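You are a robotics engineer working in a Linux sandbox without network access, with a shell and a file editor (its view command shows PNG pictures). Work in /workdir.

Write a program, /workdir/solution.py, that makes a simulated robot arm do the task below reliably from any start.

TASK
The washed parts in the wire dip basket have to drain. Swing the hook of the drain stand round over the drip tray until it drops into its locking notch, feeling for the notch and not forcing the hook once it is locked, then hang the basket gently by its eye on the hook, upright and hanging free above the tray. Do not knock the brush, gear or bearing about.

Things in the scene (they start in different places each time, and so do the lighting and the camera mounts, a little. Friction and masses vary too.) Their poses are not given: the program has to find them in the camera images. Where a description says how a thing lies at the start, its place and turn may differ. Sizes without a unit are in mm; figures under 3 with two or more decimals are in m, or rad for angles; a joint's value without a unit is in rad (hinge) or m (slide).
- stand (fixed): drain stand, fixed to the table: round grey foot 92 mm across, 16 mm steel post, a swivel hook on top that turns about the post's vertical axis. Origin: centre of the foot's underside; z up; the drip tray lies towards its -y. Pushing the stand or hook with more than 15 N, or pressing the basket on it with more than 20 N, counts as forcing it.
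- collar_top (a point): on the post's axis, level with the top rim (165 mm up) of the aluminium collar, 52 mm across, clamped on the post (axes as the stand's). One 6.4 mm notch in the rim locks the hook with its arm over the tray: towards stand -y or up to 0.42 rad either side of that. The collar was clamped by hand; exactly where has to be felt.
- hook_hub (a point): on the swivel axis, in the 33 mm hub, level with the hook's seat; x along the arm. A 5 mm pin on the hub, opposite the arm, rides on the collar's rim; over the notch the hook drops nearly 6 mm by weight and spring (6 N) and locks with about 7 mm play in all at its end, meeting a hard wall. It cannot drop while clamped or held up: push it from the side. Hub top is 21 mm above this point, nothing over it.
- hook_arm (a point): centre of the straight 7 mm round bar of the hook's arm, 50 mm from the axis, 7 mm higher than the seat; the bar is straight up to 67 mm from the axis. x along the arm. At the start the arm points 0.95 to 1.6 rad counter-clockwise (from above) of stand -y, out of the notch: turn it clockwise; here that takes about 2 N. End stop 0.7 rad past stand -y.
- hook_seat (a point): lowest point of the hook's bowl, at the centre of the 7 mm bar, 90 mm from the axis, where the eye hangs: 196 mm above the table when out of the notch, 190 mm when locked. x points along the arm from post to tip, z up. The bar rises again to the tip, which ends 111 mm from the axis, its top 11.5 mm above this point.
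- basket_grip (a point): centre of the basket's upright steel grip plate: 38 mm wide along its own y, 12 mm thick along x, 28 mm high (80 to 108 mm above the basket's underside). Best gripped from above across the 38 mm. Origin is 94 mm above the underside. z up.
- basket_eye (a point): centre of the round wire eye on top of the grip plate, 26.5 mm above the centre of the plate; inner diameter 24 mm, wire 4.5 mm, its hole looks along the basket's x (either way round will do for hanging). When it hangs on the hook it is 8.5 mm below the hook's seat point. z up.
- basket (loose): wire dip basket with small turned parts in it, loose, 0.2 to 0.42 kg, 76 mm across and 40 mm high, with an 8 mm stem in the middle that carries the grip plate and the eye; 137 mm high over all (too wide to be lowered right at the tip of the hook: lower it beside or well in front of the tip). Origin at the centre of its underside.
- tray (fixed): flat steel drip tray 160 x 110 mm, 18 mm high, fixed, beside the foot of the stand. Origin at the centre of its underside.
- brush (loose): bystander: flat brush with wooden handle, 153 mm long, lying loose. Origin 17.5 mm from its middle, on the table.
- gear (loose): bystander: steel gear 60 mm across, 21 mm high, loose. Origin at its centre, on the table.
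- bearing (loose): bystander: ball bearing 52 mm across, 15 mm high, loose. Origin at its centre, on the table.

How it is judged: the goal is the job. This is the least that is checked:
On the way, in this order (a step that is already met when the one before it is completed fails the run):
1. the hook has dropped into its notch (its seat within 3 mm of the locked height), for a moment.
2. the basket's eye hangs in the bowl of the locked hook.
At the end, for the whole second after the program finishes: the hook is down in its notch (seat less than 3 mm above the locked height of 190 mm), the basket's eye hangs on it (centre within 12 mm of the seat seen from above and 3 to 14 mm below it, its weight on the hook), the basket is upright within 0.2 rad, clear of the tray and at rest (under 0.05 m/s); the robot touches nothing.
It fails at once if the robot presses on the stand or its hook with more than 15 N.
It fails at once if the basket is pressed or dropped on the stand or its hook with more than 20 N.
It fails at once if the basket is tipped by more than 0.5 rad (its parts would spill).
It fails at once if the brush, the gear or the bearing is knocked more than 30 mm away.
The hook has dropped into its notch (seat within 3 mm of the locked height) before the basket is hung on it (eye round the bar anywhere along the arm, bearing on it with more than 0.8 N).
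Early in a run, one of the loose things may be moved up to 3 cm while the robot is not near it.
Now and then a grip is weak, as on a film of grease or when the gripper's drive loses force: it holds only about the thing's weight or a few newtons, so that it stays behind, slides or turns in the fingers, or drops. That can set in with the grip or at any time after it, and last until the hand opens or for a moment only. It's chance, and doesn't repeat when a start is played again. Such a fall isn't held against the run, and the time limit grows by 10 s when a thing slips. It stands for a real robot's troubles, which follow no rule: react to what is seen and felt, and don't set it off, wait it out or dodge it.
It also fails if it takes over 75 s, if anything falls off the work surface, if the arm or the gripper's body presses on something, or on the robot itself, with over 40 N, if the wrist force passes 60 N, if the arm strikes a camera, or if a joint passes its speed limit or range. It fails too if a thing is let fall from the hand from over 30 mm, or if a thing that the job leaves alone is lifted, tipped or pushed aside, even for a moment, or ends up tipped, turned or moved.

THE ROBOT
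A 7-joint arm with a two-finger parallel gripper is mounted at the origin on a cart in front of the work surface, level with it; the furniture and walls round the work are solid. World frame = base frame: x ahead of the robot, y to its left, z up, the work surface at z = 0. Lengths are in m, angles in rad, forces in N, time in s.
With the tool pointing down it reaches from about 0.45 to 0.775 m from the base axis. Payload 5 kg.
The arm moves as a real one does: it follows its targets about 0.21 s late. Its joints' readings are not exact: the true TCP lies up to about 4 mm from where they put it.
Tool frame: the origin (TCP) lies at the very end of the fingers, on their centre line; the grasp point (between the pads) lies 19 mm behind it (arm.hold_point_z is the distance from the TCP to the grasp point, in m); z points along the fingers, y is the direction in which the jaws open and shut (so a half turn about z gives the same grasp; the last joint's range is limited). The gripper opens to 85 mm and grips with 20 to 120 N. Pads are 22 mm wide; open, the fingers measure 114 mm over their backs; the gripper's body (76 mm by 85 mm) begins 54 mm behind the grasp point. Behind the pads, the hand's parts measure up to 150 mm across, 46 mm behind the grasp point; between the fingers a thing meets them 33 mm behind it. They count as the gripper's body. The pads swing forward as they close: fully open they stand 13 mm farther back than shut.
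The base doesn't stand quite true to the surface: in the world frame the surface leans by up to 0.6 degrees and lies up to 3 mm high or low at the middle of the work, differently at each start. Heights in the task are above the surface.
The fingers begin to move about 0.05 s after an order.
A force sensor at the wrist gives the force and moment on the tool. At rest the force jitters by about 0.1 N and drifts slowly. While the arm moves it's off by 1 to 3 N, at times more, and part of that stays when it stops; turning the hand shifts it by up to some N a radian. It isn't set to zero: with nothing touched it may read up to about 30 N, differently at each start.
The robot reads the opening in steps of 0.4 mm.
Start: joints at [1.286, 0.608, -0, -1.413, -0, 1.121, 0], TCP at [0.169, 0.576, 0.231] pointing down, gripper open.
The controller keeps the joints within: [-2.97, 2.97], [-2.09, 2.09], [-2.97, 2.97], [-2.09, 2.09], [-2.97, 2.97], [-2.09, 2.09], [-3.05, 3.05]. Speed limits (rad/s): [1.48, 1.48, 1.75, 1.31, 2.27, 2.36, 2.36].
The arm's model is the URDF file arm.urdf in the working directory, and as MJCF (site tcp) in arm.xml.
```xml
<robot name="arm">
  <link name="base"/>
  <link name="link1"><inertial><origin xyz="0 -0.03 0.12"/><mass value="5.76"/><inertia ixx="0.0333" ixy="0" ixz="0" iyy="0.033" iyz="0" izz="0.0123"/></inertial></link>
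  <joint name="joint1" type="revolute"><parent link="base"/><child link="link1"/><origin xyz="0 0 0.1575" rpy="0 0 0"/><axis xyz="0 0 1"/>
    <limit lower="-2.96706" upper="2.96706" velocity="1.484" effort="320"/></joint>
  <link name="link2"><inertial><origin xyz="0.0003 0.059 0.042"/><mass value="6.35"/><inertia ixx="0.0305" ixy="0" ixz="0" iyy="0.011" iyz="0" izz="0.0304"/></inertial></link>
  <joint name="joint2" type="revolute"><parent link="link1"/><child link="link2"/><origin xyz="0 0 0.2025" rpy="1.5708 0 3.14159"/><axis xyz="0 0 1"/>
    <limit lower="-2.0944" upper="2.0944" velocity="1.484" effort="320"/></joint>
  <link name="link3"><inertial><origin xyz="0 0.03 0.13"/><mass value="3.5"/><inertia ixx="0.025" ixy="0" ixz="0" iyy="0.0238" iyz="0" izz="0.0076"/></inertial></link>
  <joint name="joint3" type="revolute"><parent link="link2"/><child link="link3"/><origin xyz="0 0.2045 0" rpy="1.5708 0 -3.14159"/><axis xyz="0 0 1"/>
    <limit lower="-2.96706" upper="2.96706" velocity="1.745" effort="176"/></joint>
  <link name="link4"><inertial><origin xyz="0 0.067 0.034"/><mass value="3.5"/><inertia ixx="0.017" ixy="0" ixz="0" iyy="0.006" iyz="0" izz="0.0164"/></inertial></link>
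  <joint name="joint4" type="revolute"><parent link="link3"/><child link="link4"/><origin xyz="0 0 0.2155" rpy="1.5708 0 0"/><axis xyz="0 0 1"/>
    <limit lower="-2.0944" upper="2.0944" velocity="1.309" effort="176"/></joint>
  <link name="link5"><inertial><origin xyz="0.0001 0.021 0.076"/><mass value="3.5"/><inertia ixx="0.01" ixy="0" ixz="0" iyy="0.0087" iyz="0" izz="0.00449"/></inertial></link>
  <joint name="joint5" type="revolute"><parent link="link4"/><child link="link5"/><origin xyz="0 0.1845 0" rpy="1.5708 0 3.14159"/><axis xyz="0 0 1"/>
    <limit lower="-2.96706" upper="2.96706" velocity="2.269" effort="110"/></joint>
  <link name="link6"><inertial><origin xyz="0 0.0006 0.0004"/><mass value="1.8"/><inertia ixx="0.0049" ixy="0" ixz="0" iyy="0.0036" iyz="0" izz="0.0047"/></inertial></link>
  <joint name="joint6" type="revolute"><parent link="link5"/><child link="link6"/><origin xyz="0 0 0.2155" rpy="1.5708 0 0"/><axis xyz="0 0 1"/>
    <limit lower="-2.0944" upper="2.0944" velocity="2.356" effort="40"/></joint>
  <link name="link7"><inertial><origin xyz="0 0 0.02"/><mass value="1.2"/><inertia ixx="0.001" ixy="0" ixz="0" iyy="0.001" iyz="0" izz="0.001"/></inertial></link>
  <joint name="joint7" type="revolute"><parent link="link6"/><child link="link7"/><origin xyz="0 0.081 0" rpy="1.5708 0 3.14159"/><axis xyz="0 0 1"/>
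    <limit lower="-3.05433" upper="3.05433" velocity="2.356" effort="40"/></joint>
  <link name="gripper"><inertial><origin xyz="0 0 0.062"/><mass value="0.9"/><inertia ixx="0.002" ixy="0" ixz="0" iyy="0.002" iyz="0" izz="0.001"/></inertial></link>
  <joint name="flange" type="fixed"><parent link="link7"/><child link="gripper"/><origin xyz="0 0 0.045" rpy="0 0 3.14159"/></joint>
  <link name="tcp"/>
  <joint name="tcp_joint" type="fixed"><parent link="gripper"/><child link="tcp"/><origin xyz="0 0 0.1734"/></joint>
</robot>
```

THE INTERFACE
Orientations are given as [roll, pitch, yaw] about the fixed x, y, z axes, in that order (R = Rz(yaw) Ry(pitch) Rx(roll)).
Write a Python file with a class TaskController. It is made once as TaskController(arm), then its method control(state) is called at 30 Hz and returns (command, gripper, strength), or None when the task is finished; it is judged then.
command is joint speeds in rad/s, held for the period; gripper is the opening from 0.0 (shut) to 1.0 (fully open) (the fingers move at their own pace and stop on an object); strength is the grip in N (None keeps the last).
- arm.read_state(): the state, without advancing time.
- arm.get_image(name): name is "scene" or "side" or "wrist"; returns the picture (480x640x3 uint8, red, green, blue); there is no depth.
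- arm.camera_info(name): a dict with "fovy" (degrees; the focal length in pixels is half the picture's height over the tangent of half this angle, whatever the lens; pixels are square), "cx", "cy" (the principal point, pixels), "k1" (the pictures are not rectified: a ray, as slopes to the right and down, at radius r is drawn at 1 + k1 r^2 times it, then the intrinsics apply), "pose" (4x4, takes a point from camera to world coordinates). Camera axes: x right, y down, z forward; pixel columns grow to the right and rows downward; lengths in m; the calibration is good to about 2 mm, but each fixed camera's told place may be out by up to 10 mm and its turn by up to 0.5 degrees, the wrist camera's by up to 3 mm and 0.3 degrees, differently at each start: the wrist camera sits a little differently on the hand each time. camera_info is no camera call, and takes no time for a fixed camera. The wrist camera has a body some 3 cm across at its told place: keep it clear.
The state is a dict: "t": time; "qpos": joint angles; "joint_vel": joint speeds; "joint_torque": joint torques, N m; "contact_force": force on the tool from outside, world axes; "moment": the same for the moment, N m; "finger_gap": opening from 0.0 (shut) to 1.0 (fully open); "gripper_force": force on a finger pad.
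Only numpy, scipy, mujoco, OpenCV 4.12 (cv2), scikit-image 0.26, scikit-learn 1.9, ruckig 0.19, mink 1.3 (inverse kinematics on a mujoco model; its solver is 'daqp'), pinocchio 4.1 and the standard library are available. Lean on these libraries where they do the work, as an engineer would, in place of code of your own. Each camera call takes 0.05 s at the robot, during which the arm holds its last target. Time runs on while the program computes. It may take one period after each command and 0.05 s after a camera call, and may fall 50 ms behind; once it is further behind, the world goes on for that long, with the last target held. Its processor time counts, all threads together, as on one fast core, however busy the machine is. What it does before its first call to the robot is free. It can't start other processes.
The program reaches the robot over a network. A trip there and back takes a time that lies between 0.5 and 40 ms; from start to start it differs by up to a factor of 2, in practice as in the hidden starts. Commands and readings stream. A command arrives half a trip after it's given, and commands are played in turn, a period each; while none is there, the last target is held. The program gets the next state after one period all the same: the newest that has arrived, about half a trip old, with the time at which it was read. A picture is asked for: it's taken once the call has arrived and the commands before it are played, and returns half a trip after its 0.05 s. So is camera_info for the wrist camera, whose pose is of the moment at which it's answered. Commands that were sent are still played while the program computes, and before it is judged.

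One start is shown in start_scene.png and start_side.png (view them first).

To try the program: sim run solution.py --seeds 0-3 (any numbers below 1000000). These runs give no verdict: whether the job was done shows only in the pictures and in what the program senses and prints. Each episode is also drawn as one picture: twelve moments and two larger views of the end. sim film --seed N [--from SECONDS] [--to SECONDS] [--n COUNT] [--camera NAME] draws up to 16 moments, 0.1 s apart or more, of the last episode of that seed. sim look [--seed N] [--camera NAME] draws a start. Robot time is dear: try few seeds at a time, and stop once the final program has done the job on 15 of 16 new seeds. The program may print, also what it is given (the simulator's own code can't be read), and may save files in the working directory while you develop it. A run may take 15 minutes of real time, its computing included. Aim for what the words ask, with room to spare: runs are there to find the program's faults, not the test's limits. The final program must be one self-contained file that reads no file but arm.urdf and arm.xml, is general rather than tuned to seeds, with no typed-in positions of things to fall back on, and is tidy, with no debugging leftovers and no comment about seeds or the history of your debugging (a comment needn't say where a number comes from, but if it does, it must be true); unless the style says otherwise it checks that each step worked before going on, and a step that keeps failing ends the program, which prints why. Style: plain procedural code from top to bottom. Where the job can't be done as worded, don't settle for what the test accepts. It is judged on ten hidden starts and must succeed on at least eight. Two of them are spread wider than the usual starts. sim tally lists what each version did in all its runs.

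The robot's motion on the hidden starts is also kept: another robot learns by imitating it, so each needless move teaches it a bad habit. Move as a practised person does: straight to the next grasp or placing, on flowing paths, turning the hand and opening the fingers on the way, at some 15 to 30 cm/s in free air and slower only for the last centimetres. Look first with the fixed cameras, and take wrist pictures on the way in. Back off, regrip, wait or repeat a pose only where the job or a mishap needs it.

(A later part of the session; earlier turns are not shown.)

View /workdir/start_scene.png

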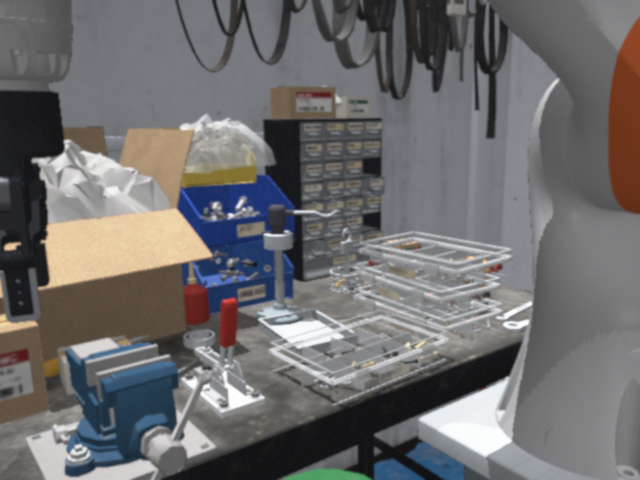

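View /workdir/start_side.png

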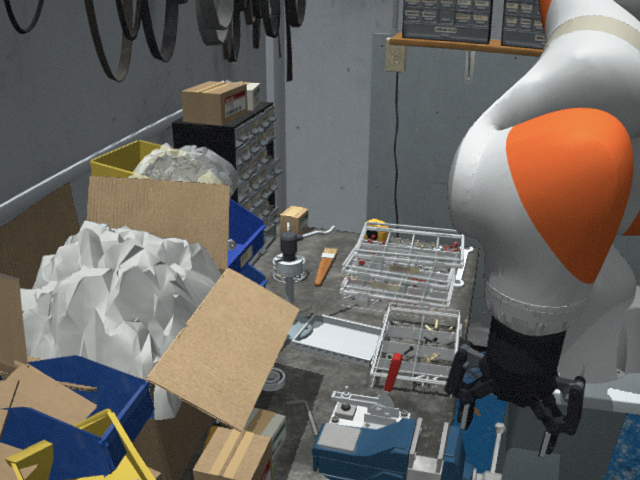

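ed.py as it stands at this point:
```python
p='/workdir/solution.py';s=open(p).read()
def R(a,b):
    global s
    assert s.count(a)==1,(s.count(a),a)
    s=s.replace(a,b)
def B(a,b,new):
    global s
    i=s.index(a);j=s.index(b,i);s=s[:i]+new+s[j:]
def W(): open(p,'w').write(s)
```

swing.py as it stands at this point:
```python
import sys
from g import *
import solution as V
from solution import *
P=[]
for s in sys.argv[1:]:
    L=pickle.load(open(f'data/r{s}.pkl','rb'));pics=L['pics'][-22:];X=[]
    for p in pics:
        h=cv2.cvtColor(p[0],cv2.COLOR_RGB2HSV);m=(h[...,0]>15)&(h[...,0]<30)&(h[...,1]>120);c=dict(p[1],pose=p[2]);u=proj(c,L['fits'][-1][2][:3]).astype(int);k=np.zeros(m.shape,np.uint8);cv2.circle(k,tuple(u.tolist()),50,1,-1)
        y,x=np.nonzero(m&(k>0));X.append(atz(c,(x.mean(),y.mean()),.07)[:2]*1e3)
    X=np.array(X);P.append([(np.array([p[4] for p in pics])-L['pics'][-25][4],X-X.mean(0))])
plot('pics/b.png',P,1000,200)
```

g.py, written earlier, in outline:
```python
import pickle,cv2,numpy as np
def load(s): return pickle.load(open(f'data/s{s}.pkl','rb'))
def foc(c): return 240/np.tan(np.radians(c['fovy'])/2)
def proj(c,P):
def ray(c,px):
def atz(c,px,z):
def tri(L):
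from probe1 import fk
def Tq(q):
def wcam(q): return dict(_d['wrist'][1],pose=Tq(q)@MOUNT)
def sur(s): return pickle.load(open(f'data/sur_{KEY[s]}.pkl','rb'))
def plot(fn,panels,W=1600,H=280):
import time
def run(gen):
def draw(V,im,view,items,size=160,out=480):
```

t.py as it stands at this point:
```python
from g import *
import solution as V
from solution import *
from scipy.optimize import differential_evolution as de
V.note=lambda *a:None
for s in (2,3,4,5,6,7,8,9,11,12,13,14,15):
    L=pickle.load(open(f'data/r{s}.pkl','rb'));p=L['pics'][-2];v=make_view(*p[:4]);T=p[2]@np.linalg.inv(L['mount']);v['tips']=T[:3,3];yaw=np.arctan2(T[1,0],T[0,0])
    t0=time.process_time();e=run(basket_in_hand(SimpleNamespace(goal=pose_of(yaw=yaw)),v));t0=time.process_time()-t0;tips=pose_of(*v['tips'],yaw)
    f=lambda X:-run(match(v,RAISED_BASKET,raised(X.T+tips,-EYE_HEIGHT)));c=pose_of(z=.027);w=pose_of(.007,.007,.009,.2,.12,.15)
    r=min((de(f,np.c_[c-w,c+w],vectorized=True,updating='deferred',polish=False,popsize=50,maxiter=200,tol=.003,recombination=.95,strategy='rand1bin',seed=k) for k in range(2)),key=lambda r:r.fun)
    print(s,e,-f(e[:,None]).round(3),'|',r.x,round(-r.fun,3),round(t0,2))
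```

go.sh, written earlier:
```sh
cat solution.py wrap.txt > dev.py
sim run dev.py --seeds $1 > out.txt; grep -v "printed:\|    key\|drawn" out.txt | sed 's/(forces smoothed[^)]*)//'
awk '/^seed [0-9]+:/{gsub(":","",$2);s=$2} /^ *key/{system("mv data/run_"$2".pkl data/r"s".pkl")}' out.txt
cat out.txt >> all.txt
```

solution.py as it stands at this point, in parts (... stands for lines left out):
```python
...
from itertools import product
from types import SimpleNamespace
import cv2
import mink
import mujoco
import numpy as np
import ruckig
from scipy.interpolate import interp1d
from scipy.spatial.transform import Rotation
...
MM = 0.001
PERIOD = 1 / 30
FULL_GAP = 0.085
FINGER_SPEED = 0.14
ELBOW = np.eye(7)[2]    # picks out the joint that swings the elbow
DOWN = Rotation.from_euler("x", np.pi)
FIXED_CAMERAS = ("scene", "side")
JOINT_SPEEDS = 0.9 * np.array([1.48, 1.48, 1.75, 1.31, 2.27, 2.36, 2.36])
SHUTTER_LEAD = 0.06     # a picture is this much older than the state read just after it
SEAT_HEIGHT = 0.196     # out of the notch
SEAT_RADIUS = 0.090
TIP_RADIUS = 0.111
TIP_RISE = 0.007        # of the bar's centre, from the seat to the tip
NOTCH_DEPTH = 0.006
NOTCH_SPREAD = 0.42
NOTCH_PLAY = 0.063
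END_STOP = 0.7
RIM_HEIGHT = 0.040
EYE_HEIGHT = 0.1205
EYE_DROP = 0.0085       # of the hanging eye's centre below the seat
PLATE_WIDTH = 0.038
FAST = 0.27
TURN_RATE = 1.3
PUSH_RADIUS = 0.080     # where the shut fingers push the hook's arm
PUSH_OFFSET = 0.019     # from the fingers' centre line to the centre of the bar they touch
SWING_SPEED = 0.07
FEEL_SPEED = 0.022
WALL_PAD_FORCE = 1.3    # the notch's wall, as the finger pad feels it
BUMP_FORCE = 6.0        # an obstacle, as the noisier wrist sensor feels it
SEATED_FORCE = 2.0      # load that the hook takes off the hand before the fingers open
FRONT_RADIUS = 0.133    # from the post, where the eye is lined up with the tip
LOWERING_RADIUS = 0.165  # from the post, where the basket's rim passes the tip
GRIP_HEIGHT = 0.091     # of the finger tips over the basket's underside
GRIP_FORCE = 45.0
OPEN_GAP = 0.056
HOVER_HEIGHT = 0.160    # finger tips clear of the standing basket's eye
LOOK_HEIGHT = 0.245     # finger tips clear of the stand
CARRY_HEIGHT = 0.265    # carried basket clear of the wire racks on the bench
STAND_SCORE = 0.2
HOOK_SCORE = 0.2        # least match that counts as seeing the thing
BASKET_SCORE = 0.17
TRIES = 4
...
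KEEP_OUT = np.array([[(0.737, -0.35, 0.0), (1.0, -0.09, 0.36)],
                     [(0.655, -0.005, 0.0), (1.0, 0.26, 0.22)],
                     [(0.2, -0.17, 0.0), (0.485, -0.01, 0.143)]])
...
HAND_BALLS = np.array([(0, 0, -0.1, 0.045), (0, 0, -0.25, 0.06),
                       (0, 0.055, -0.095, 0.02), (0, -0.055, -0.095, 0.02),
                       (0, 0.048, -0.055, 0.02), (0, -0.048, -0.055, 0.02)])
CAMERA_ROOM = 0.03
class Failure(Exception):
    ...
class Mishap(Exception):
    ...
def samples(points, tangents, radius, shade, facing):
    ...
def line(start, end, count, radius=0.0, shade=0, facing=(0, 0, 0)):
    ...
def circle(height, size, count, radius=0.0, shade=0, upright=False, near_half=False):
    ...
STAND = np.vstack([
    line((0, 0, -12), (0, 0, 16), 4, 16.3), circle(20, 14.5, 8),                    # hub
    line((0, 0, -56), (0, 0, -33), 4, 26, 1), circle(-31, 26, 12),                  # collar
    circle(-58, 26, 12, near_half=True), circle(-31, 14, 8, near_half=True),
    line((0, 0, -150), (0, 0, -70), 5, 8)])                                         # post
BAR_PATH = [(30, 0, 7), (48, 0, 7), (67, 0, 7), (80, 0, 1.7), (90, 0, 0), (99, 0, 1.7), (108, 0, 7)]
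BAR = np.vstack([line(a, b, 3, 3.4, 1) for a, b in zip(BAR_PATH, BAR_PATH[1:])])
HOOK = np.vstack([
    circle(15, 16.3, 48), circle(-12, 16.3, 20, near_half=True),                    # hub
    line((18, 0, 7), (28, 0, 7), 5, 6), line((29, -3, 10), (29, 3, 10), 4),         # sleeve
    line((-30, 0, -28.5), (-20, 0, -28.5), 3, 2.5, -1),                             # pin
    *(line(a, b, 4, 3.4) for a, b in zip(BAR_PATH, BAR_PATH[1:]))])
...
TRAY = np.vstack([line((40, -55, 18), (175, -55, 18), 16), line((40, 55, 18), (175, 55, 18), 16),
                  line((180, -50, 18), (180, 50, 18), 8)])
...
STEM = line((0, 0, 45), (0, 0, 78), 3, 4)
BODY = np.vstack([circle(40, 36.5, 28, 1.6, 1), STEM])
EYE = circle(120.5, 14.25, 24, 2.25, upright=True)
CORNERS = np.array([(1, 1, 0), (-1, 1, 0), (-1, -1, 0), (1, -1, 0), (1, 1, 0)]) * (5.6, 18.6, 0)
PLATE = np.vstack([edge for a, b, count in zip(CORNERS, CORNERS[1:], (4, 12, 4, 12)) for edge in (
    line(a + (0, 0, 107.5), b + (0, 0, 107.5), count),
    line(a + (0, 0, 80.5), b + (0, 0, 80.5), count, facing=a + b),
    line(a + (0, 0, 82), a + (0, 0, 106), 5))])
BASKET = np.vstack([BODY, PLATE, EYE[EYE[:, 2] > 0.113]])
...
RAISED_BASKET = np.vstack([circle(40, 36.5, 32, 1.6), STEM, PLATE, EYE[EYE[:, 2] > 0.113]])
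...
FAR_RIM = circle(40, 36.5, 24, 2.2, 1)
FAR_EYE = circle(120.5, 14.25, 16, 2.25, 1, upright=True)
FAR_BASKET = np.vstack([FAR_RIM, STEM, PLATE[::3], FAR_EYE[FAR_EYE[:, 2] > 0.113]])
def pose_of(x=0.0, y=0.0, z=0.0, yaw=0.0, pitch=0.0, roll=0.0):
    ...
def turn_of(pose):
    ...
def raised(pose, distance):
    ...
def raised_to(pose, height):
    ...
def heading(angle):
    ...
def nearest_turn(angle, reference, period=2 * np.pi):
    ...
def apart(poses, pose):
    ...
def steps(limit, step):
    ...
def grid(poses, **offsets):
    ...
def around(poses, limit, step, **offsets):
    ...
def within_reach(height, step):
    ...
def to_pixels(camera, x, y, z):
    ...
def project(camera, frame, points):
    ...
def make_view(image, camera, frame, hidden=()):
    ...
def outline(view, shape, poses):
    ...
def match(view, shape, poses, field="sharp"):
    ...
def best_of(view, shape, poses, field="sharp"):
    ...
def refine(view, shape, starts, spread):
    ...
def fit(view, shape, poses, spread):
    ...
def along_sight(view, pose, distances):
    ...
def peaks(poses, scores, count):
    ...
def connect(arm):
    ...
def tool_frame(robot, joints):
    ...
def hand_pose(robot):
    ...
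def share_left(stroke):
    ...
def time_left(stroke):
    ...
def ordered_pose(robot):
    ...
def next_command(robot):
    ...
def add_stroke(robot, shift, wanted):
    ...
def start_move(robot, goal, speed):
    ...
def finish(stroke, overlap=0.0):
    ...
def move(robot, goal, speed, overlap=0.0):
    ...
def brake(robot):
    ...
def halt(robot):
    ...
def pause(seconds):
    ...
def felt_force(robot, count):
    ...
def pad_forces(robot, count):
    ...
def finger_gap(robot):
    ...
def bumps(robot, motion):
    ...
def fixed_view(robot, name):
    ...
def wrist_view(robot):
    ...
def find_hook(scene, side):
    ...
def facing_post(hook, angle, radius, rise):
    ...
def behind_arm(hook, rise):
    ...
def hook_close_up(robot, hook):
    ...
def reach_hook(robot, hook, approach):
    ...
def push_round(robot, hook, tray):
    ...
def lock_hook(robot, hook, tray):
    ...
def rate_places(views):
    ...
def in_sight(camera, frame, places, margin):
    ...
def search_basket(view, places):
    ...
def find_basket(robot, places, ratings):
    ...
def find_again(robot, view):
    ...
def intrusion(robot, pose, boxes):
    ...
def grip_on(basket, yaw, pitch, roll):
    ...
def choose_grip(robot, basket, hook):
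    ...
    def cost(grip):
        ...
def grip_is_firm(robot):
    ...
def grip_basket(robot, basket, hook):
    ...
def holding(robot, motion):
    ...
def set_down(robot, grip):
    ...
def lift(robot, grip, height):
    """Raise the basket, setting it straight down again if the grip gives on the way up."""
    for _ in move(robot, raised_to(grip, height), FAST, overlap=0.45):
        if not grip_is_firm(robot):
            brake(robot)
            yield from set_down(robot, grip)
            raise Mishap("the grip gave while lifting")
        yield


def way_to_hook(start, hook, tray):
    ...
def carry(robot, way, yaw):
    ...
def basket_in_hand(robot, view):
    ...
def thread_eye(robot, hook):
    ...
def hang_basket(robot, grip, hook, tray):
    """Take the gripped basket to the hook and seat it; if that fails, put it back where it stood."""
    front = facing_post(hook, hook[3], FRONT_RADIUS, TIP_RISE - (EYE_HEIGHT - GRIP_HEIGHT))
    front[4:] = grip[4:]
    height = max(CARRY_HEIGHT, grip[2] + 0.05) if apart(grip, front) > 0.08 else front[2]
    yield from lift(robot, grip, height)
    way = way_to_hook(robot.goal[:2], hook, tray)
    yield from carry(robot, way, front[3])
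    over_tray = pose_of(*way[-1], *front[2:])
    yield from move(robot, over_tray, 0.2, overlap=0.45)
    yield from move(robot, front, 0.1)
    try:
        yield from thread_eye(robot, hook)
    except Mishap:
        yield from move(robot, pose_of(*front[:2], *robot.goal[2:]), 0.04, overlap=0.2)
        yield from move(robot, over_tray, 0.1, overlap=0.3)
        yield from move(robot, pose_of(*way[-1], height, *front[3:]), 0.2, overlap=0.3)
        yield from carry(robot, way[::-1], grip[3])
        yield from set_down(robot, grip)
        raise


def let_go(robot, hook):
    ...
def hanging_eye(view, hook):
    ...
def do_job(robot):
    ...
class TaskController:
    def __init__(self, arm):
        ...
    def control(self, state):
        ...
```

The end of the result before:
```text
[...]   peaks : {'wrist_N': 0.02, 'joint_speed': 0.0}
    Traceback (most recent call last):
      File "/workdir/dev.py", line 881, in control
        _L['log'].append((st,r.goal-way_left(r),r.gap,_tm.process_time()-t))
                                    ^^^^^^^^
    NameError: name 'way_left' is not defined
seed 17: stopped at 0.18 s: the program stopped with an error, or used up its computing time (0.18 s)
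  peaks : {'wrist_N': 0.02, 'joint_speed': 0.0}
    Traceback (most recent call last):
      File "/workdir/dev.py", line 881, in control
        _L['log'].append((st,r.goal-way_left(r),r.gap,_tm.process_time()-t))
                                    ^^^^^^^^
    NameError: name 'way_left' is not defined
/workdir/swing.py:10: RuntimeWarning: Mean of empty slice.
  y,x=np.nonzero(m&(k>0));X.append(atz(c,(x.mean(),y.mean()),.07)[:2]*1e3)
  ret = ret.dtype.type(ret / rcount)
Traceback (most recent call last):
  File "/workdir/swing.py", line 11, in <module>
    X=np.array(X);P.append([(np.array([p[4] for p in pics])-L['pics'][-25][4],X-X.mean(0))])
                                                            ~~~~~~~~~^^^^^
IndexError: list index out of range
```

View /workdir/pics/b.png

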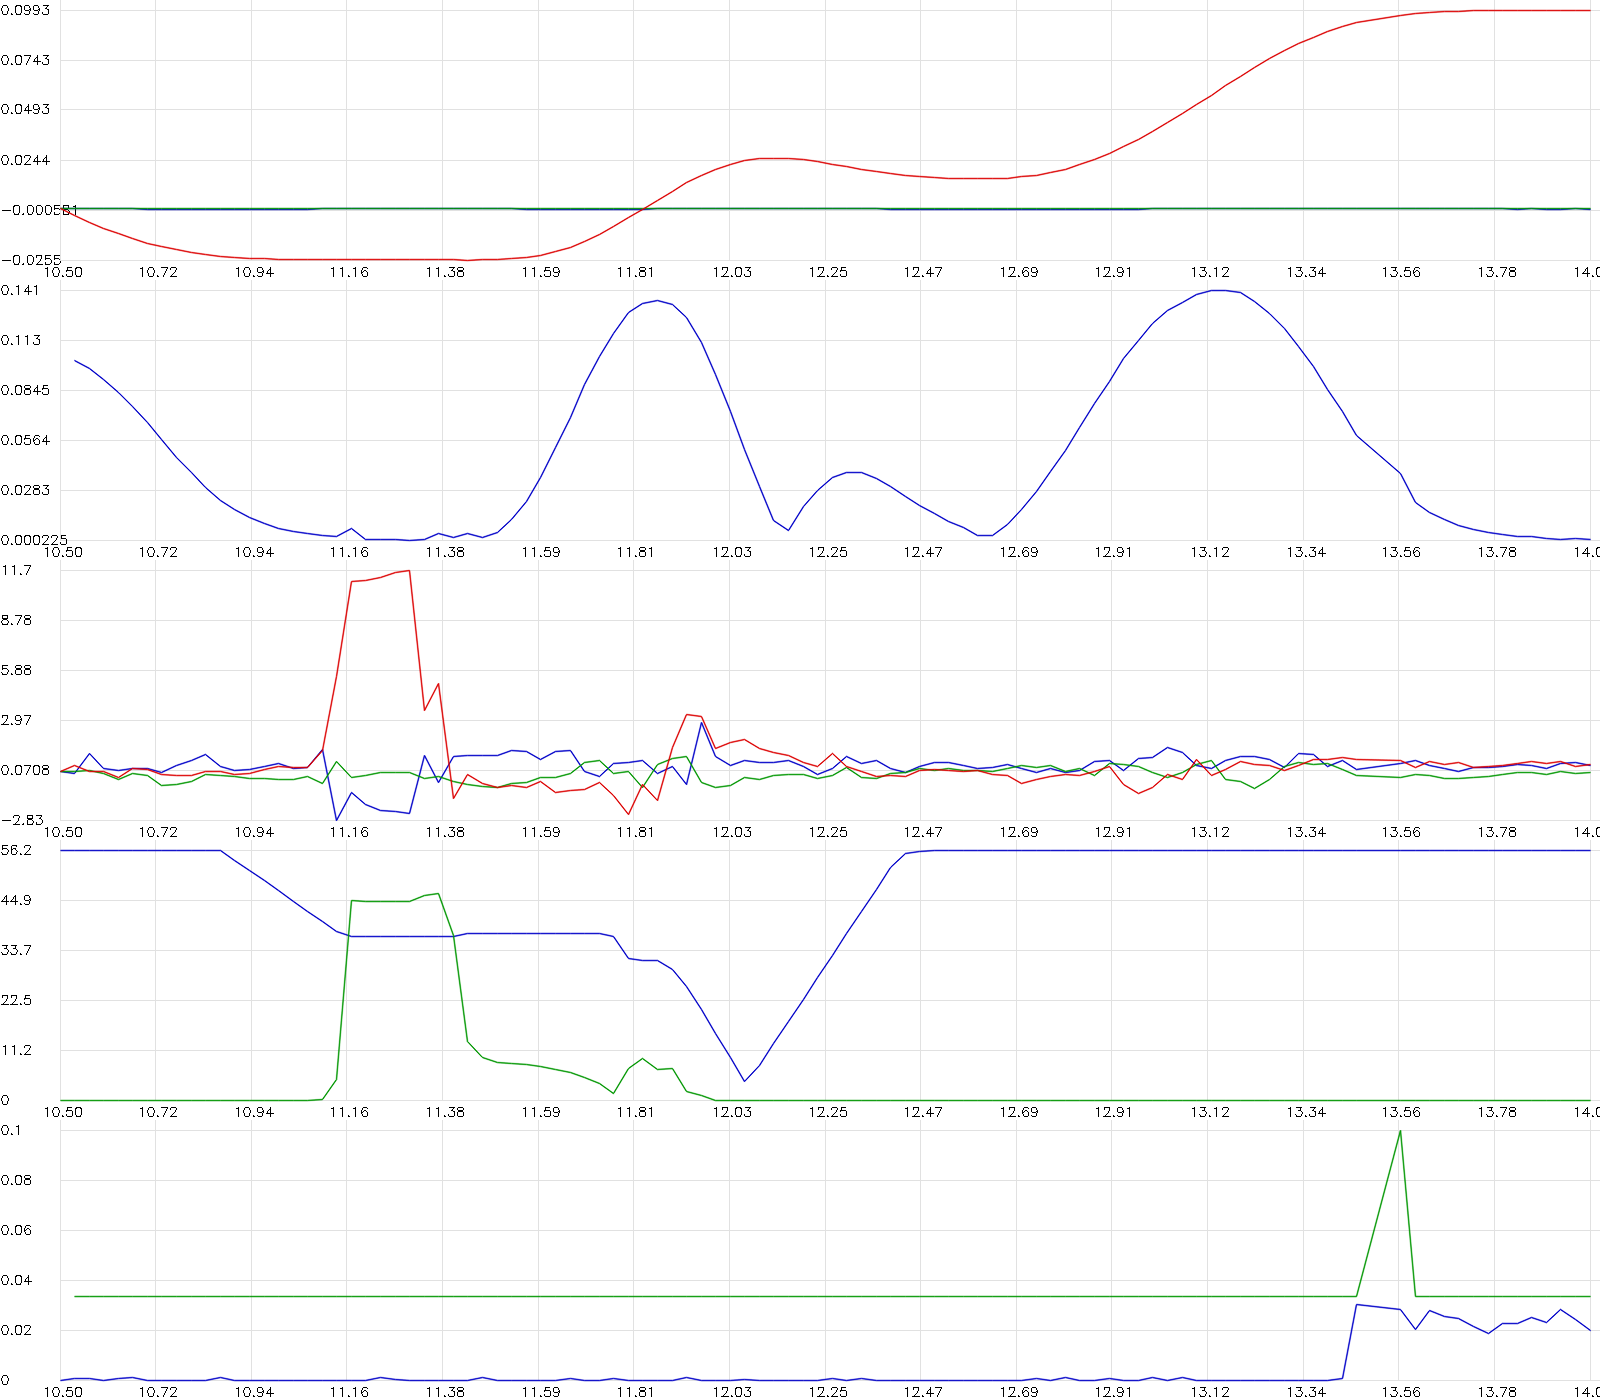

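```bash
cd /workdir; sed -i 's/r.goal-way_left(r)/ordered_pose(r)/' wrap.txt; python3 - <<'E'
from ed import *
R('''            yield from set_down(robot, grip)
            raise Mishap("the grip gave''','''            if hand_pose(robot)[2] > grip[2] + 0.008:
                yield from set_down(robot, grip)
            raise Mishap("the grip gave''')
W()
E
for s in 10 14 16 17; do bash go.sh $s | grep -v "first\|1 run"; done; python3 swing.py 10 14 16 17
```

View /workdir/pics/b.png

```text
seed 10: ran (27.53 s, 0.07 s of it while the program computed)
  peaks : {'wrist_N': 9.28, 'joint_speed': 0.72}
    9.00 lock [0.6039, 0.1518, 0.1907, 2.8643, 0.0, 0.0] drop 0.0063 felt -0.0214 rel -0.1566
    10.50 find [0.669, -0.078, 0.0, 2.4, 0.0, 0.0] 0.3614
    10.72   search 0.576 0.4558 [0.6702, -0.0962, 0.0022, -0.3513, 0.0, 0.0]
    10.72 choose [2.7903, 0.0, 0.0] 0.0
    13.17   search 0.44 0.3639 [0.6736, -0.1048, 0.0009, -0.4558, 0.0, 0.0]
    19.62 held [0.0009, 0.003, 0.0298, -0.0058, -0.0063, 0.004] 0.3577
    21.92 seated -0.0066
    23.40 hung [-0.0007, 0.0003, -0.0007, 0.0215, 0.0098, -0.0028] 0.3344
    Done: the hook is locked and the basket hangs on it.
seed 14: ran (27.19 s, 0.1 s of it while the program computed)
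  peaks : {'wrist_N': 12.96, 'joint_speed': 0.85}
    8.78 lock [0.5979, 0.1232, 0.1911, 3.1789, 0.0, 0.0] drop 0.0057 felt 0.0212 rel -0.0954
    10.12 find [0.687, -0.072, 0.0, 2.4, 0.0, 0.0] 0.3555
    10.32   search 0.3068 0.3409 [0.6976, -0.0808, 0.0015, -0.4668, 0.0, 0.0]
    10.32 choose [2.6748, 0.0, -0.2] 0.0
    12.44   search 0.4087 0.3645 [0.7, -0.0815, 0.0046, -0.5304, 0.0, 0.0]
    18.93 held [-0.0019, 0.0021, 0.0268, -0.0459, -0.0078, -0.0008] 0.2884
    21.52 seated -0.0102
    23.04 hung [0.0002, -0.0012, -0.0032, 0.0171, 0.0117, -0.0078] 0.4052
    Done: the hook is locked and the basket hangs on it.
seed 16: ran (28.74 s, 0.06 s of it while the program computed)
  peaks : {'wrist_N': 10.48, 'joint_speed': 0.71}
    9.70 lock [0.5899, 0.1318, 0.194, 2.618, 0.0, 0.0] drop 0.0068 felt -0.0023 rel -0.5065
    11.53 find [0.657, -0.153, 0.0, 2.4, 0.0, 0.0] 0.2634
    11.74   search 0.5312 0.4669 [0.6573, -0.1754, 0.005, -0.5138, 0.0, 0.0]
    11.74 choose [2.6278, 0.0, 0.0] 0.0
    14.27   search 0.4591 0.4337 [0.6609, -0.1792, 0.007, -0.4628, 0.0, 0.0]
    20.68 held [0.0007, 0.0012, 0.029, -0.0689, 0.0005, 0.0018] 0.3042
    23.12 seated -0.0082
    24.60 hung [-0.0011, -0.001, -0.0002, -0.032, -0.0015, 0.0082] 0.4111
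    Done: the hook is locked and the basket hangs on it.
seed 17: ran (23.24 s, 0.1 s of it while the program computed)
  peaks : {'wrist_N': 11.87, 'joint_speed': 0.58}
    7.44 lock [0.6014, 0.1037, 0.1941, 3.2077, 0.0, 0.0] drop 0.0062 felt 0.0433 rel 0.1309
    8.88 find [0.633, -0.153, 0.0, 0.3, 0.0, 0.0] 0.3233
    9.07   search 0.5462 0.4714 [0.6429, -0.1865, 0.0044, 0.5553, 0.0, 0.0]
    9.07 choose [0.5553, 0.0, 0.0] 0.0011
    10.07   search 0.4846 0.4706 [0.6449, -0.1863, 0.0081, 0.7018, 0.0, 0.0]
    15.42 held [-0.0011, 0.0015, 0.0252, -0.0635, -0.0022, -0.0015] 0.3621
    17.82 seated -0.0079
    19.26 hung [0.0003, -0.0011, 0.0001, -0.0671, -0.0069, 0.0057] 0.3915
    Done: the hook is locked and the basket hangs on it.
```

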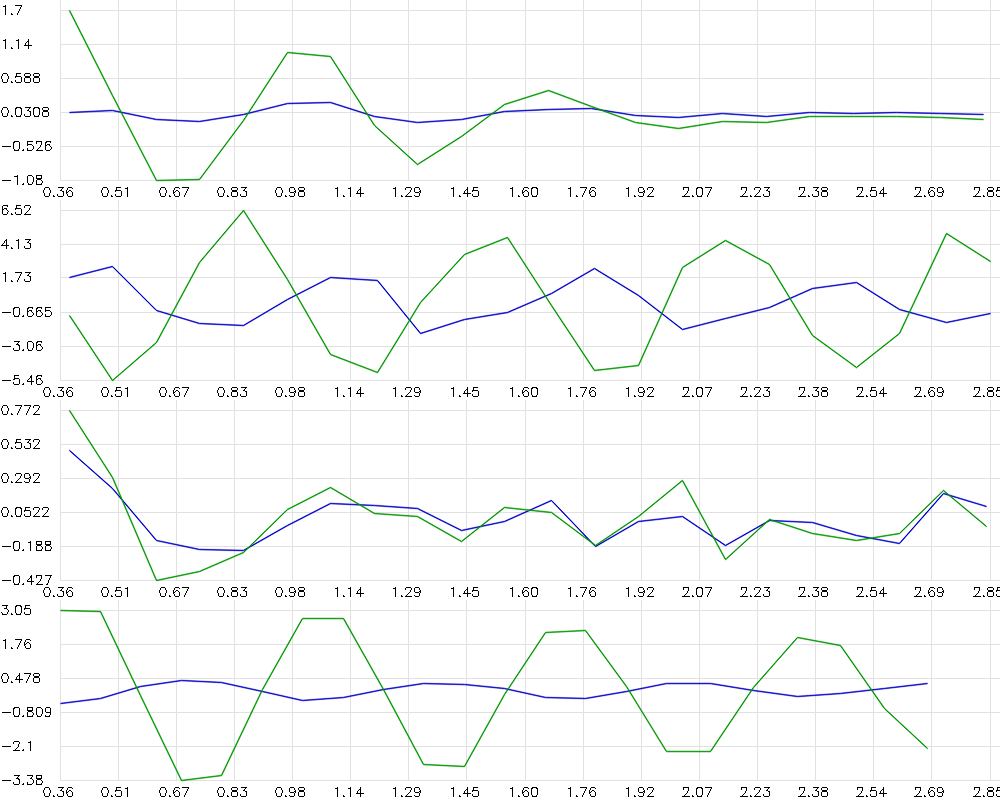

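```bash
cd /workdir; python3 - <<'E'
from ed import *
R("len(scores) % 16 == 0","len(scores) % 10 == 0")
R('''    random = np.random.default_rng(0)
''','''    yield
    random = np.random.default_rng(0)
''')
R('''def let_go(''','''def ease_open(robot):
    """Loosen the grip slowly, so that the basket finds its balance without starting to swing."""
    for gap in np.linspace(finger_gap(robot) + 0.001, finger_gap(robot) + 0.008, 24):
        robot.gap = gap
        yield


def let_go(''')
R('''hang_basket(robot, grip, hook, tray))
''','''hang_basket(robot, grip, hook, tray))
            yield from ease_open(robot)
''')
R('''# ---------------------------------------------------------------- the job''','''def wait_for_rest(robot, eye):
    """Watch the hanging basket until its underside has kept still for half a swing."""
    poses = raised(grid(eye, pitch=steps(0.08, 0.005), roll=steps(0.14, 0.004)), -EYE_HEIGHT)
    times, places = [], []
    for _ in range(100):
        view = wrist_view(robot)
        times.append(view["time"])
        places.append((yield from best_of(view, RAISED_BASKET, poses))[:2])
        speeds = np.linalg.norm(np.diff(places[-4:], axis=0), axis=1) / np.diff(times[-4:])
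        if len(speeds) == 3 and speeds.max() < REST_SPEED:
            note("rest", len(times), speeds)
            return
        yield
    raise Failure("the basket hangs on the hook but keeps swinging")


# ---------------------------------------------------------------- the job''')
R('''        if (yield from hanging_eye(view, hook)) is not None:
''','''        eye = yield from hanging_eye(view, hook)
        if eye is not None:
            yield from wait_for_rest(robot, eye)
''')
R('''    poses = around(seat, 0.003, 0.0015, yaw''','''    if apart(view["tips"], seat) > 0.08:
        return None
    poses = around(seat, 0.003, 0.0015, yaw''')
R("TRIES = 4\n","REST_SPEED = 0.025\nTRIES = 4\n")
W()
E
for s in 3 14 17 18; do bash go.sh $s | grep -v "first\|1 run\|find\|lock"; done; python3 swing.py 3 14 17 18
```

View /workdir/pics/b.png

```text
seed 3: ran (25.27 s)
  peaks : {'wrist_N': 14.29, 'joint_speed': 0.78}
    9.20   search 0.5301 0.4816 [0.6745, -0.1189, 0.0016, -1.3399, 0.0, 0.0]
    9.20 choose [1.8017, 0.0, -0.12] 0.0008
    10.57   search 0.386 0.3372 [0.6753, -0.1197, 0.0039, -1.312, 0.0, 0.0]
    15.97 held [-0.0026, 0.0012, 0.0253, 0.0054, -0.0042, -0.0091] 0.2607
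    18.64 seated -0.0112
    20.95 hung [-0.0005, -0.0006, -0.0037, 0.0172, -0.0196, -0.0025] 0.2477
    21.46 rest 4 [0.0054, 0.0, 0.0045]
seed 14: ran (33.32 s)
  peaks : {'wrist_N': 13.14, 'joint_speed': 0.84}
    10.56   search 0.2816 0.3349 [0.6982, -0.0815, -0.0006, -0.4791, 0.0, 0.0]
    10.56 choose [2.6624, 0.0, -0.2] 0.0
    12.71   search 0.3971 0.365 [0.7002, -0.0817, 0.0043, -0.5365, 0.0, 0.0]
    Mishap: the grip gave while lifting.
    15.18 at [0.7013, -0.0801, 0.0957, 2.6051, 0.0005, -0.2001]
    16.62   search 0.4061 0.3862 [0.7003, -0.0812, 0.005, -0.4859, 0.0, 0.0]
    16.62 choose [2.6557, 0.0, -0.2] 0.001
    16.98   search 0.4055 0.389 [0.7005, -0.0812, 0.0049, -0.511, 0.0, 0.0]
    23.66 held [-0.0027, 0.0014, 0.0254, -0.0511, -0.0024, -0.0057] 0.2876
    26.32 seated -0.011
    28.61 hung [0.0008, -0.0011, -0.004, 0.0314, -0.0056, 0.0078] 0.3933
    29.18 rest 4 [0.004, 0.0103, 0.0103]
seed 17: ran (25.08 s, 0.06 s of it while the program computed)
  peaks : {'wrist_N': 12.79, 'joint_speed': 0.59}
    9.27   search 0.5446 0.4725 [0.6429, -0.1864, 0.005, 0.5689, 0.0, 0.0]
    9.27 choose [0.5689, 0.0, 0.0] 0.0003
    10.31   search 0.4708 0.468 [0.6448, -0.1868, 0.0073, 0.7108, 0.0, 0.0]
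    15.78 held [-0.001, 0.0015, 0.0256, -0.0647, -0.0029, -0.0023] 0.3693
    18.22 seated -0.0083
    20.49 hung [0.0008, -0.0012, 0.0017, -0.0633, -0.0033, 0.0197] 0.395
    21.02 rest 4 [0.0111, 0.0, 0.0034]
seed 18: ran (25.91 s)
  peaks : {'wrist_N': 13.41, 'joint_speed': 0.41}
    10.10   search 0.3371 0.3051 [0.575, -0.0411, 0.0062, -0.2301, 0.0, 0.0]
    10.10 choose [-0.2301, 0.0, 0.0] 0.0
    11.18   search 0.4411 0.3811 [0.5765, -0.0433, 0.009, -0.3082, 0.0, 0.0]
    16.47 held [-0.0002, 0.0008, 0.0266, 0.0005, -0.0003, 0.002] 0.2829
    18.97 seated -0.009
    21.25 hung [-0.0001, 0.0005, -0.0013, 0.0027, -0.0044, 0.0128] 0.4393
    21.82 rest 4 [0.0, 0.0, 0.0]
```

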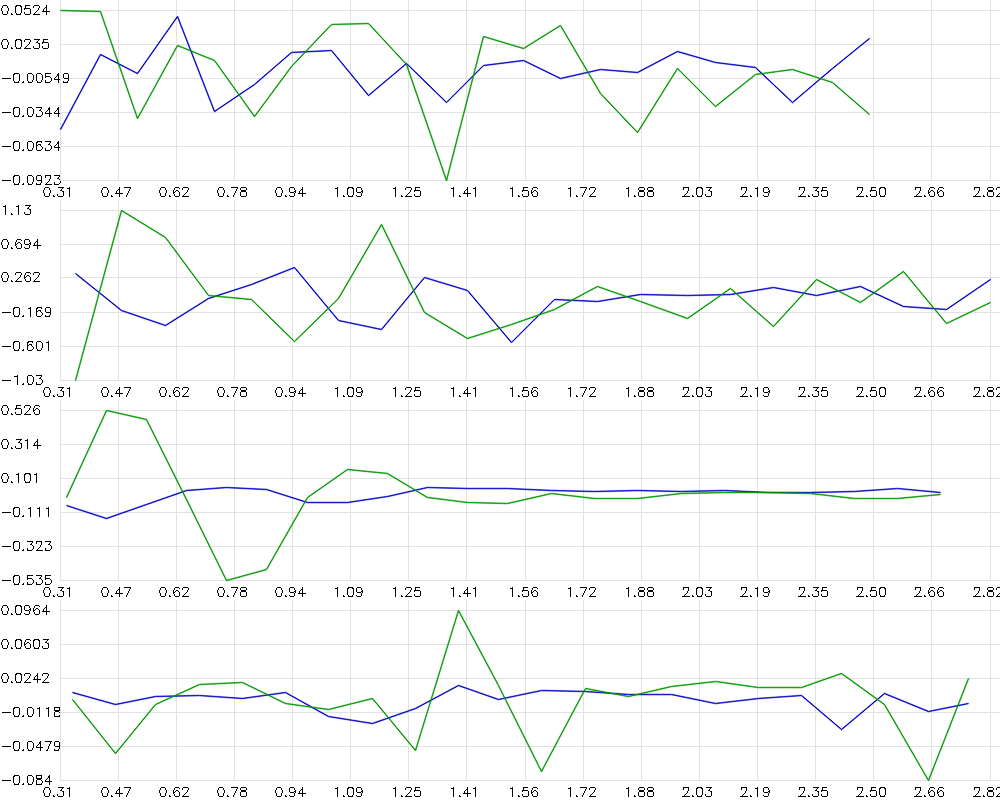

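```bash
cd /workdir; sed -i '/#DEV/d' solution.py; python3 - <<'E'
from g import *
L=pickle.load(open(f'data/r14.pkl','rb'))
print([(round(l[0]['gripper_force'],1),round(l[0]['finger_gap']*85,1)) for l in L['log'] if 14.7<l[0]['t']<15.3])
E
cat > inj.sh <<'E'
# usage: inj.sh seed 'condition' ticks
cat solution.py wrap.txt > dev.py
cat >> dev.py <<F
_T2=TaskController
class TaskController(_T2):
    n=None
    def control(s,st):
        c=super().control(st);p=hand_pose(s.robot)
        if s.n is None and st['gripper_force']>30 and ($2): s.n=$3;note('INJECT',p)
        if c and s.n: s.n-=1;return c[0],0.039/0.085,c[2]
        return c
$4
F
sim run dev.py --seeds $1 > out.txt; grep -v "printed:\|    key\|first\|lock \|1 run" out.txt | sed 's/(forces smoothed[^)]*)//'
awk '/^seed [0-9]+:/{gsub(":","",$2);s=$2} /^ *key/{system("mv data/run_"$2".pkl data/r"s".pkl")}' out.txt
E
bash inj.sh 6 'p[2]>.25 and p[1]>-.1' 10; bash inj.sh 18 'p[1]>0.05 and p[2]<.175 and len(s.robot.strokes)==0' 10; bash inj.sh 17 'p[2]>.25 and p[1]>-.1' 2
```

```text
[(0.0, 50.1), (0.0, 47.8), (0.0, 45.5), (0.0, 43.2), (1.4, 40.9), (34.0, 39.0), (43.5, 38.2), (43.3, 38.2), (43.4, 38.2), (43.4, 38.2), (41.7, 38.2), (35.6, 38.2), (30.8, 38.6), (18.4, 39.0), (15.4, 39.4), (14.8, 39.4), (14.4, 39.4), (0.3, 40.5)]
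seed 6: ran (17.75 s)
  peaks : {'wrist_N': 9.84, 'joint_speed': 0.48}
    9.55 find [0.576, -0.231, 0.0, 0.3, 0.0, 0.0] 0.3229
    9.76   search 0.6037 0.5077 [0.6031, -0.2414, 0.0054, -0.3139, 0.0, 0.0]
    9.76 choose [-0.3139, 0.0, 0.0] 0.0
    10.84   search 0.5376 0.4886 [0.6037, -0.242, 0.0056, -0.2965, 0.0, 0.0]
    14.24 INJECT [0.5315, -0.0956, 0.2651, 0.0498, 0.0003, 0.0001]
    Mishap: the basket slipped out of the fingers.
    14.81 at [0.4631, 0.0412, 0.2651, 0.0542, -0.0, 0.0]
    15.72 hung [-0.0051, -0.011, -0.0023, 0.7855, -0.1035, -0.1211] 0.2062
    16.43 rest 5 [0.0042, 0.0, 0.0051]
    Done: the hook is locked and the basket hangs on it.
seed 6 drawn, picture: /workdir/pics/film_54_6.png
seed 18: ran (20.15 s)
  peaks : {'wrist_N': 13.41, 'joint_speed': 0.41}
    9.89 find [0.579, -0.081, 0.0, 3.0, 0.0, 0.0] 0.399
    10.10   search 0.3371 0.3051 [0.575, -0.0411, 0.0062, -0.2301, 0.0, 0.0]
    10.10 choose [-0.2301, 0.0, 0.0] 0.0
    11.18   search 0.4411 0.3811 [0.5765, -0.0433, 0.009, -0.3082, 0.0, 0.0]
    16.05 INJECT [0.4463, 0.1886, 0.1734, -0.2327, 0.0002, -0.0002]
    16.47 held [-0.0005, 0.0007, 0.0262, 0.0026, -0.0025, 0.0031] 0.2827
    Mishap: the basket slipped out of the fingers.
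    16.70 at [0.4523, 0.1871, 0.1732, -0.2324, 0.0, -0.0]
    18.25 hung [0.0029, -0.0008, 0.0045, -0.3278, 0.1013, -0.0216] 0.2972
    18.82 rest 4 [0.0162, 0.0, 0.0032]
    Done: the hook is locked and the basket hangs on it.
seed 18 drawn, picture: /workdir/pics/film_55_18.png
seed 17: ran (30.86 s)
  peaks : {'wrist_N': 13.22, 'joint_speed': 0.88}
    9.06 find [0.633, -0.153, 0.0, 0.3, 0.0, 0.0] 0.3233
    9.27   search 0.5446 0.4725 [0.6429, -0.1864, 0.005, 0.5689, 0.0, 0.0]
    9.27 choose [0.5689, 0.0, 0.0] 0.0003
    10.31   search 0.4708 0.468 [0.6448, -0.1868, 0.0073, 0.7108, 0.0, 0.0]
    13.47 INJECT [0.5796, -0.099, 0.265, 0.2275, 0.0001, 0.0001]
    Mishap: the basket slipped out of the fingers.
    13.78 at [0.5312, -0.0343, 0.2653, 0.1085, -0.0, 0.0]
    14.68 hung [0.0035, -0.0045, -0.0068, -0.2379, -0.1011, -0.0819] 0.1393
    15.22   search 0.1692 0.2415 [0.3861, 0.0304, 0.0412, -1.5384, 0.0, 0.0]
    17.00 find [0.645, -0.009, 0.0, 0.9, 0.0, 0.0] 0.3649
    17.21   search 0.6755 0.519 [0.631, -0.0132, 0.0041, 0.9623, 0.0, 0.0]
    17.21 choose [0.9623, -0.18, -0.12] 0.0004
    18.32   search 0.5684 0.5026 [0.6299, -0.0127, 0.0078, 1.0449, 0.0, 0.0]
    24.09 held [-0.0032, 0.0018, 0.0236, -0.0015, -0.0129, 0.004] 0.3731
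    26.73 seated -0.0107
    29.00 hung [0.0013, -0.0012, 0.0019, 0.0066, -0.0079, 0.0263] 0.4392
    29.53 rest 4 [0.0034, 0.0, 0.0]
    Done: the hook is locked and the basket hangs on it.
seed 17 drawn, picture: /workdir/pics/film_56_17.png
```

```bash
cd /workdir; python3 - <<'E'
from g import *
T=[]
for s,I in ((6,(-1,)),(18,(-1,)),(17,(7,10))):
    L=pickle.load(open(f'data/r{s}.pkl','rb'));T+=[L['pics'][i][0][...,::-1] for i in I];pickle.dump(L,open(f'data/drop{s}.pkl','wb'))
sheet('pics/a.png',T,2)
E
```

View /workdir/pics/a.png

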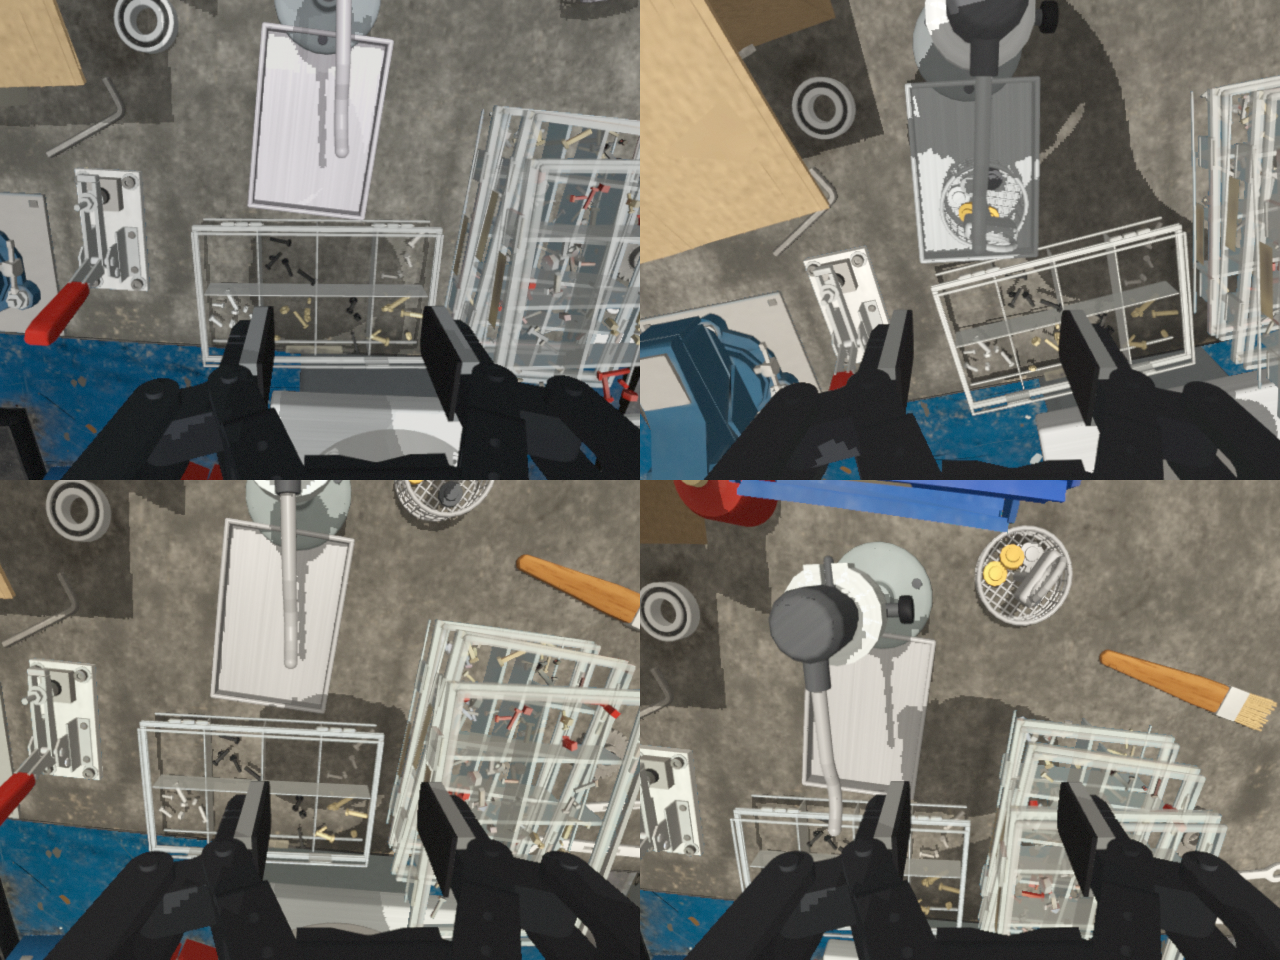

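```bash
cd /workdir; cat > t.py <<'E'
from g import *
import solution as V
from solution import *
V.note=lambda *a:None;V.BASKET_SCORE=0
RU=circle(40,36.5,48,1.6);RP=circle(40,36.5,48,1.6,1)
E_=EYE[EYE[:,2]>.113];T_=[]
for f,i in [(f'r{s}',-1) for s in (3,9,10,11,12,13,14,15,16,17)]+[('drop6',-1),('drop18',-1),('drop17',7)]:
    L=pickle.load(open(f'data/{f}.pkl','rb'));p=L['pics'][i];v=make_view(*p[:4]);T=p[2]@np.linalg.inv(L['mount']);v['tips']=T[:3,3]
    h=[x for x in L['fits'] if x[0]==[4]][0][2];h=pose_of(*h[:3],h[3]+.03)
    e=run(hanging_eye(v,h));b=raised(e,-EYE_HEIGHT)[None];seat=facing_post(h,h[3],.09,0)
    P=around(pose_of(*v['tips'][:2],h[2]-.188),.12,.002);sc=run(match(v,RU,P));P=grid(P[np.argsort(-sc)[:150]],yaw=steps(1.57,.1));P=P[np.argsort(-run(match(v,RAISED_BASKET,P)))[:20]]
    st,s2=run(refine(v,RAISED_BASKET,P,pose_of(.001,.001,.002,.04)))
    print(f,np.array([run(match(v,sh,b))[0] for sh in(RAISED_BASKET,RU,RP,PLATE,E_)]).round(2),'standing',st[:4],np.array([run(match(v,sh,st[None]))[0] for sh in(RAISED_BASKET,RU,RP,PLATE,E_)]).round(2))
    if f=='drop18':sheet('pics/a.png',[draw(V,p[0],v,[(RAISED_BASKET,x)],160,600) for x in(st,b[0])],2)
E
export OMP_NUM_THREADS=1 OPENBLAS_NUM_THREADS=1; python3 t.py
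```

View /workdir/pics/a.png

```text
r3 [0.24 0.26 0.11 0.15 0.34] standing [ 0.3655  0.0229  0.0074 -1.6127] [ 0.36  0.21 -0.13  0.47  0.34]
r9 [0.41 0.45 0.28 0.32 0.38] standing [0.5053 0.1558 0.0062 1.2589] [ 0.32  0.27 -0.08  0.34  0.33]
r10 [ 0.34  0.3  -0.09  0.32  0.4 ] standing [0.5677 0.2501 0.0018 0.4429] [ 0.29  0.27 -0.09  0.25  0.31]
r11 [0.42 0.48 0.36 0.3  0.54] standing [ 0.4765  0.114  -0.0043 -1.5008] [ 0.31  0.26 -0.07  0.34  0.34]
r12 [0.35 0.31 0.12 0.34 0.39] standing [ 0.5727  0.1848 -0.0045 -0.8947] [ 0.28  0.21 -0.04  0.38  0.21]
r13 [0.36 0.4  0.26 0.28 0.38] standing [ 0.445   0.082  -0.0003  0.0713] [ 0.3   0.23 -0.04  0.34  0.36]
r14 [0.41 0.45 0.3  0.29 0.54] standing [ 0.4995  0.1083 -0.0013 -0.8216] [0.3  0.31 0.05 0.29 0.2 ]
r15 [ 0.42  0.29 -0.03  0.43  0.57] standing [ 0.5772  0.2621 -0.0009 -1.6852] [ 0.33  0.27 -0.12  0.35  0.41]
r16 [0.4  0.45 0.26 0.32 0.42] standing [ 0.5571  0.2248  0.0102 -1.3887] [ 0.37  0.28 -0.21  0.44  0.47]
r17 [0.44 0.48 0.23 0.35 0.45] standing [0.5115 0.0941 0.0013 0.5088] [ 0.32  0.35 -0.13  0.23  0.3 ]
drop6 [ 0.32  0.12 -0.12  0.43  0.4 ] standing [0.3671 0.0996 0.0151 0.0225] [ 0.35  0.31 -0.11  0.44  0.15]
drop18 [ 0.26  0.17 -0.01  0.32  0.26] standing [0.3731 0.1956 0.0075 0.03  ] [ 0.37  0.33 -0.16  0.47  0.22]
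drop17 [ 0.14  0.11 -0.11  0.17  0.03] standing [ 0.3584  0.0364 -0.0004  0.068 ] [ 0.36  0.33 -0.06  0.44  0.3 ]
```

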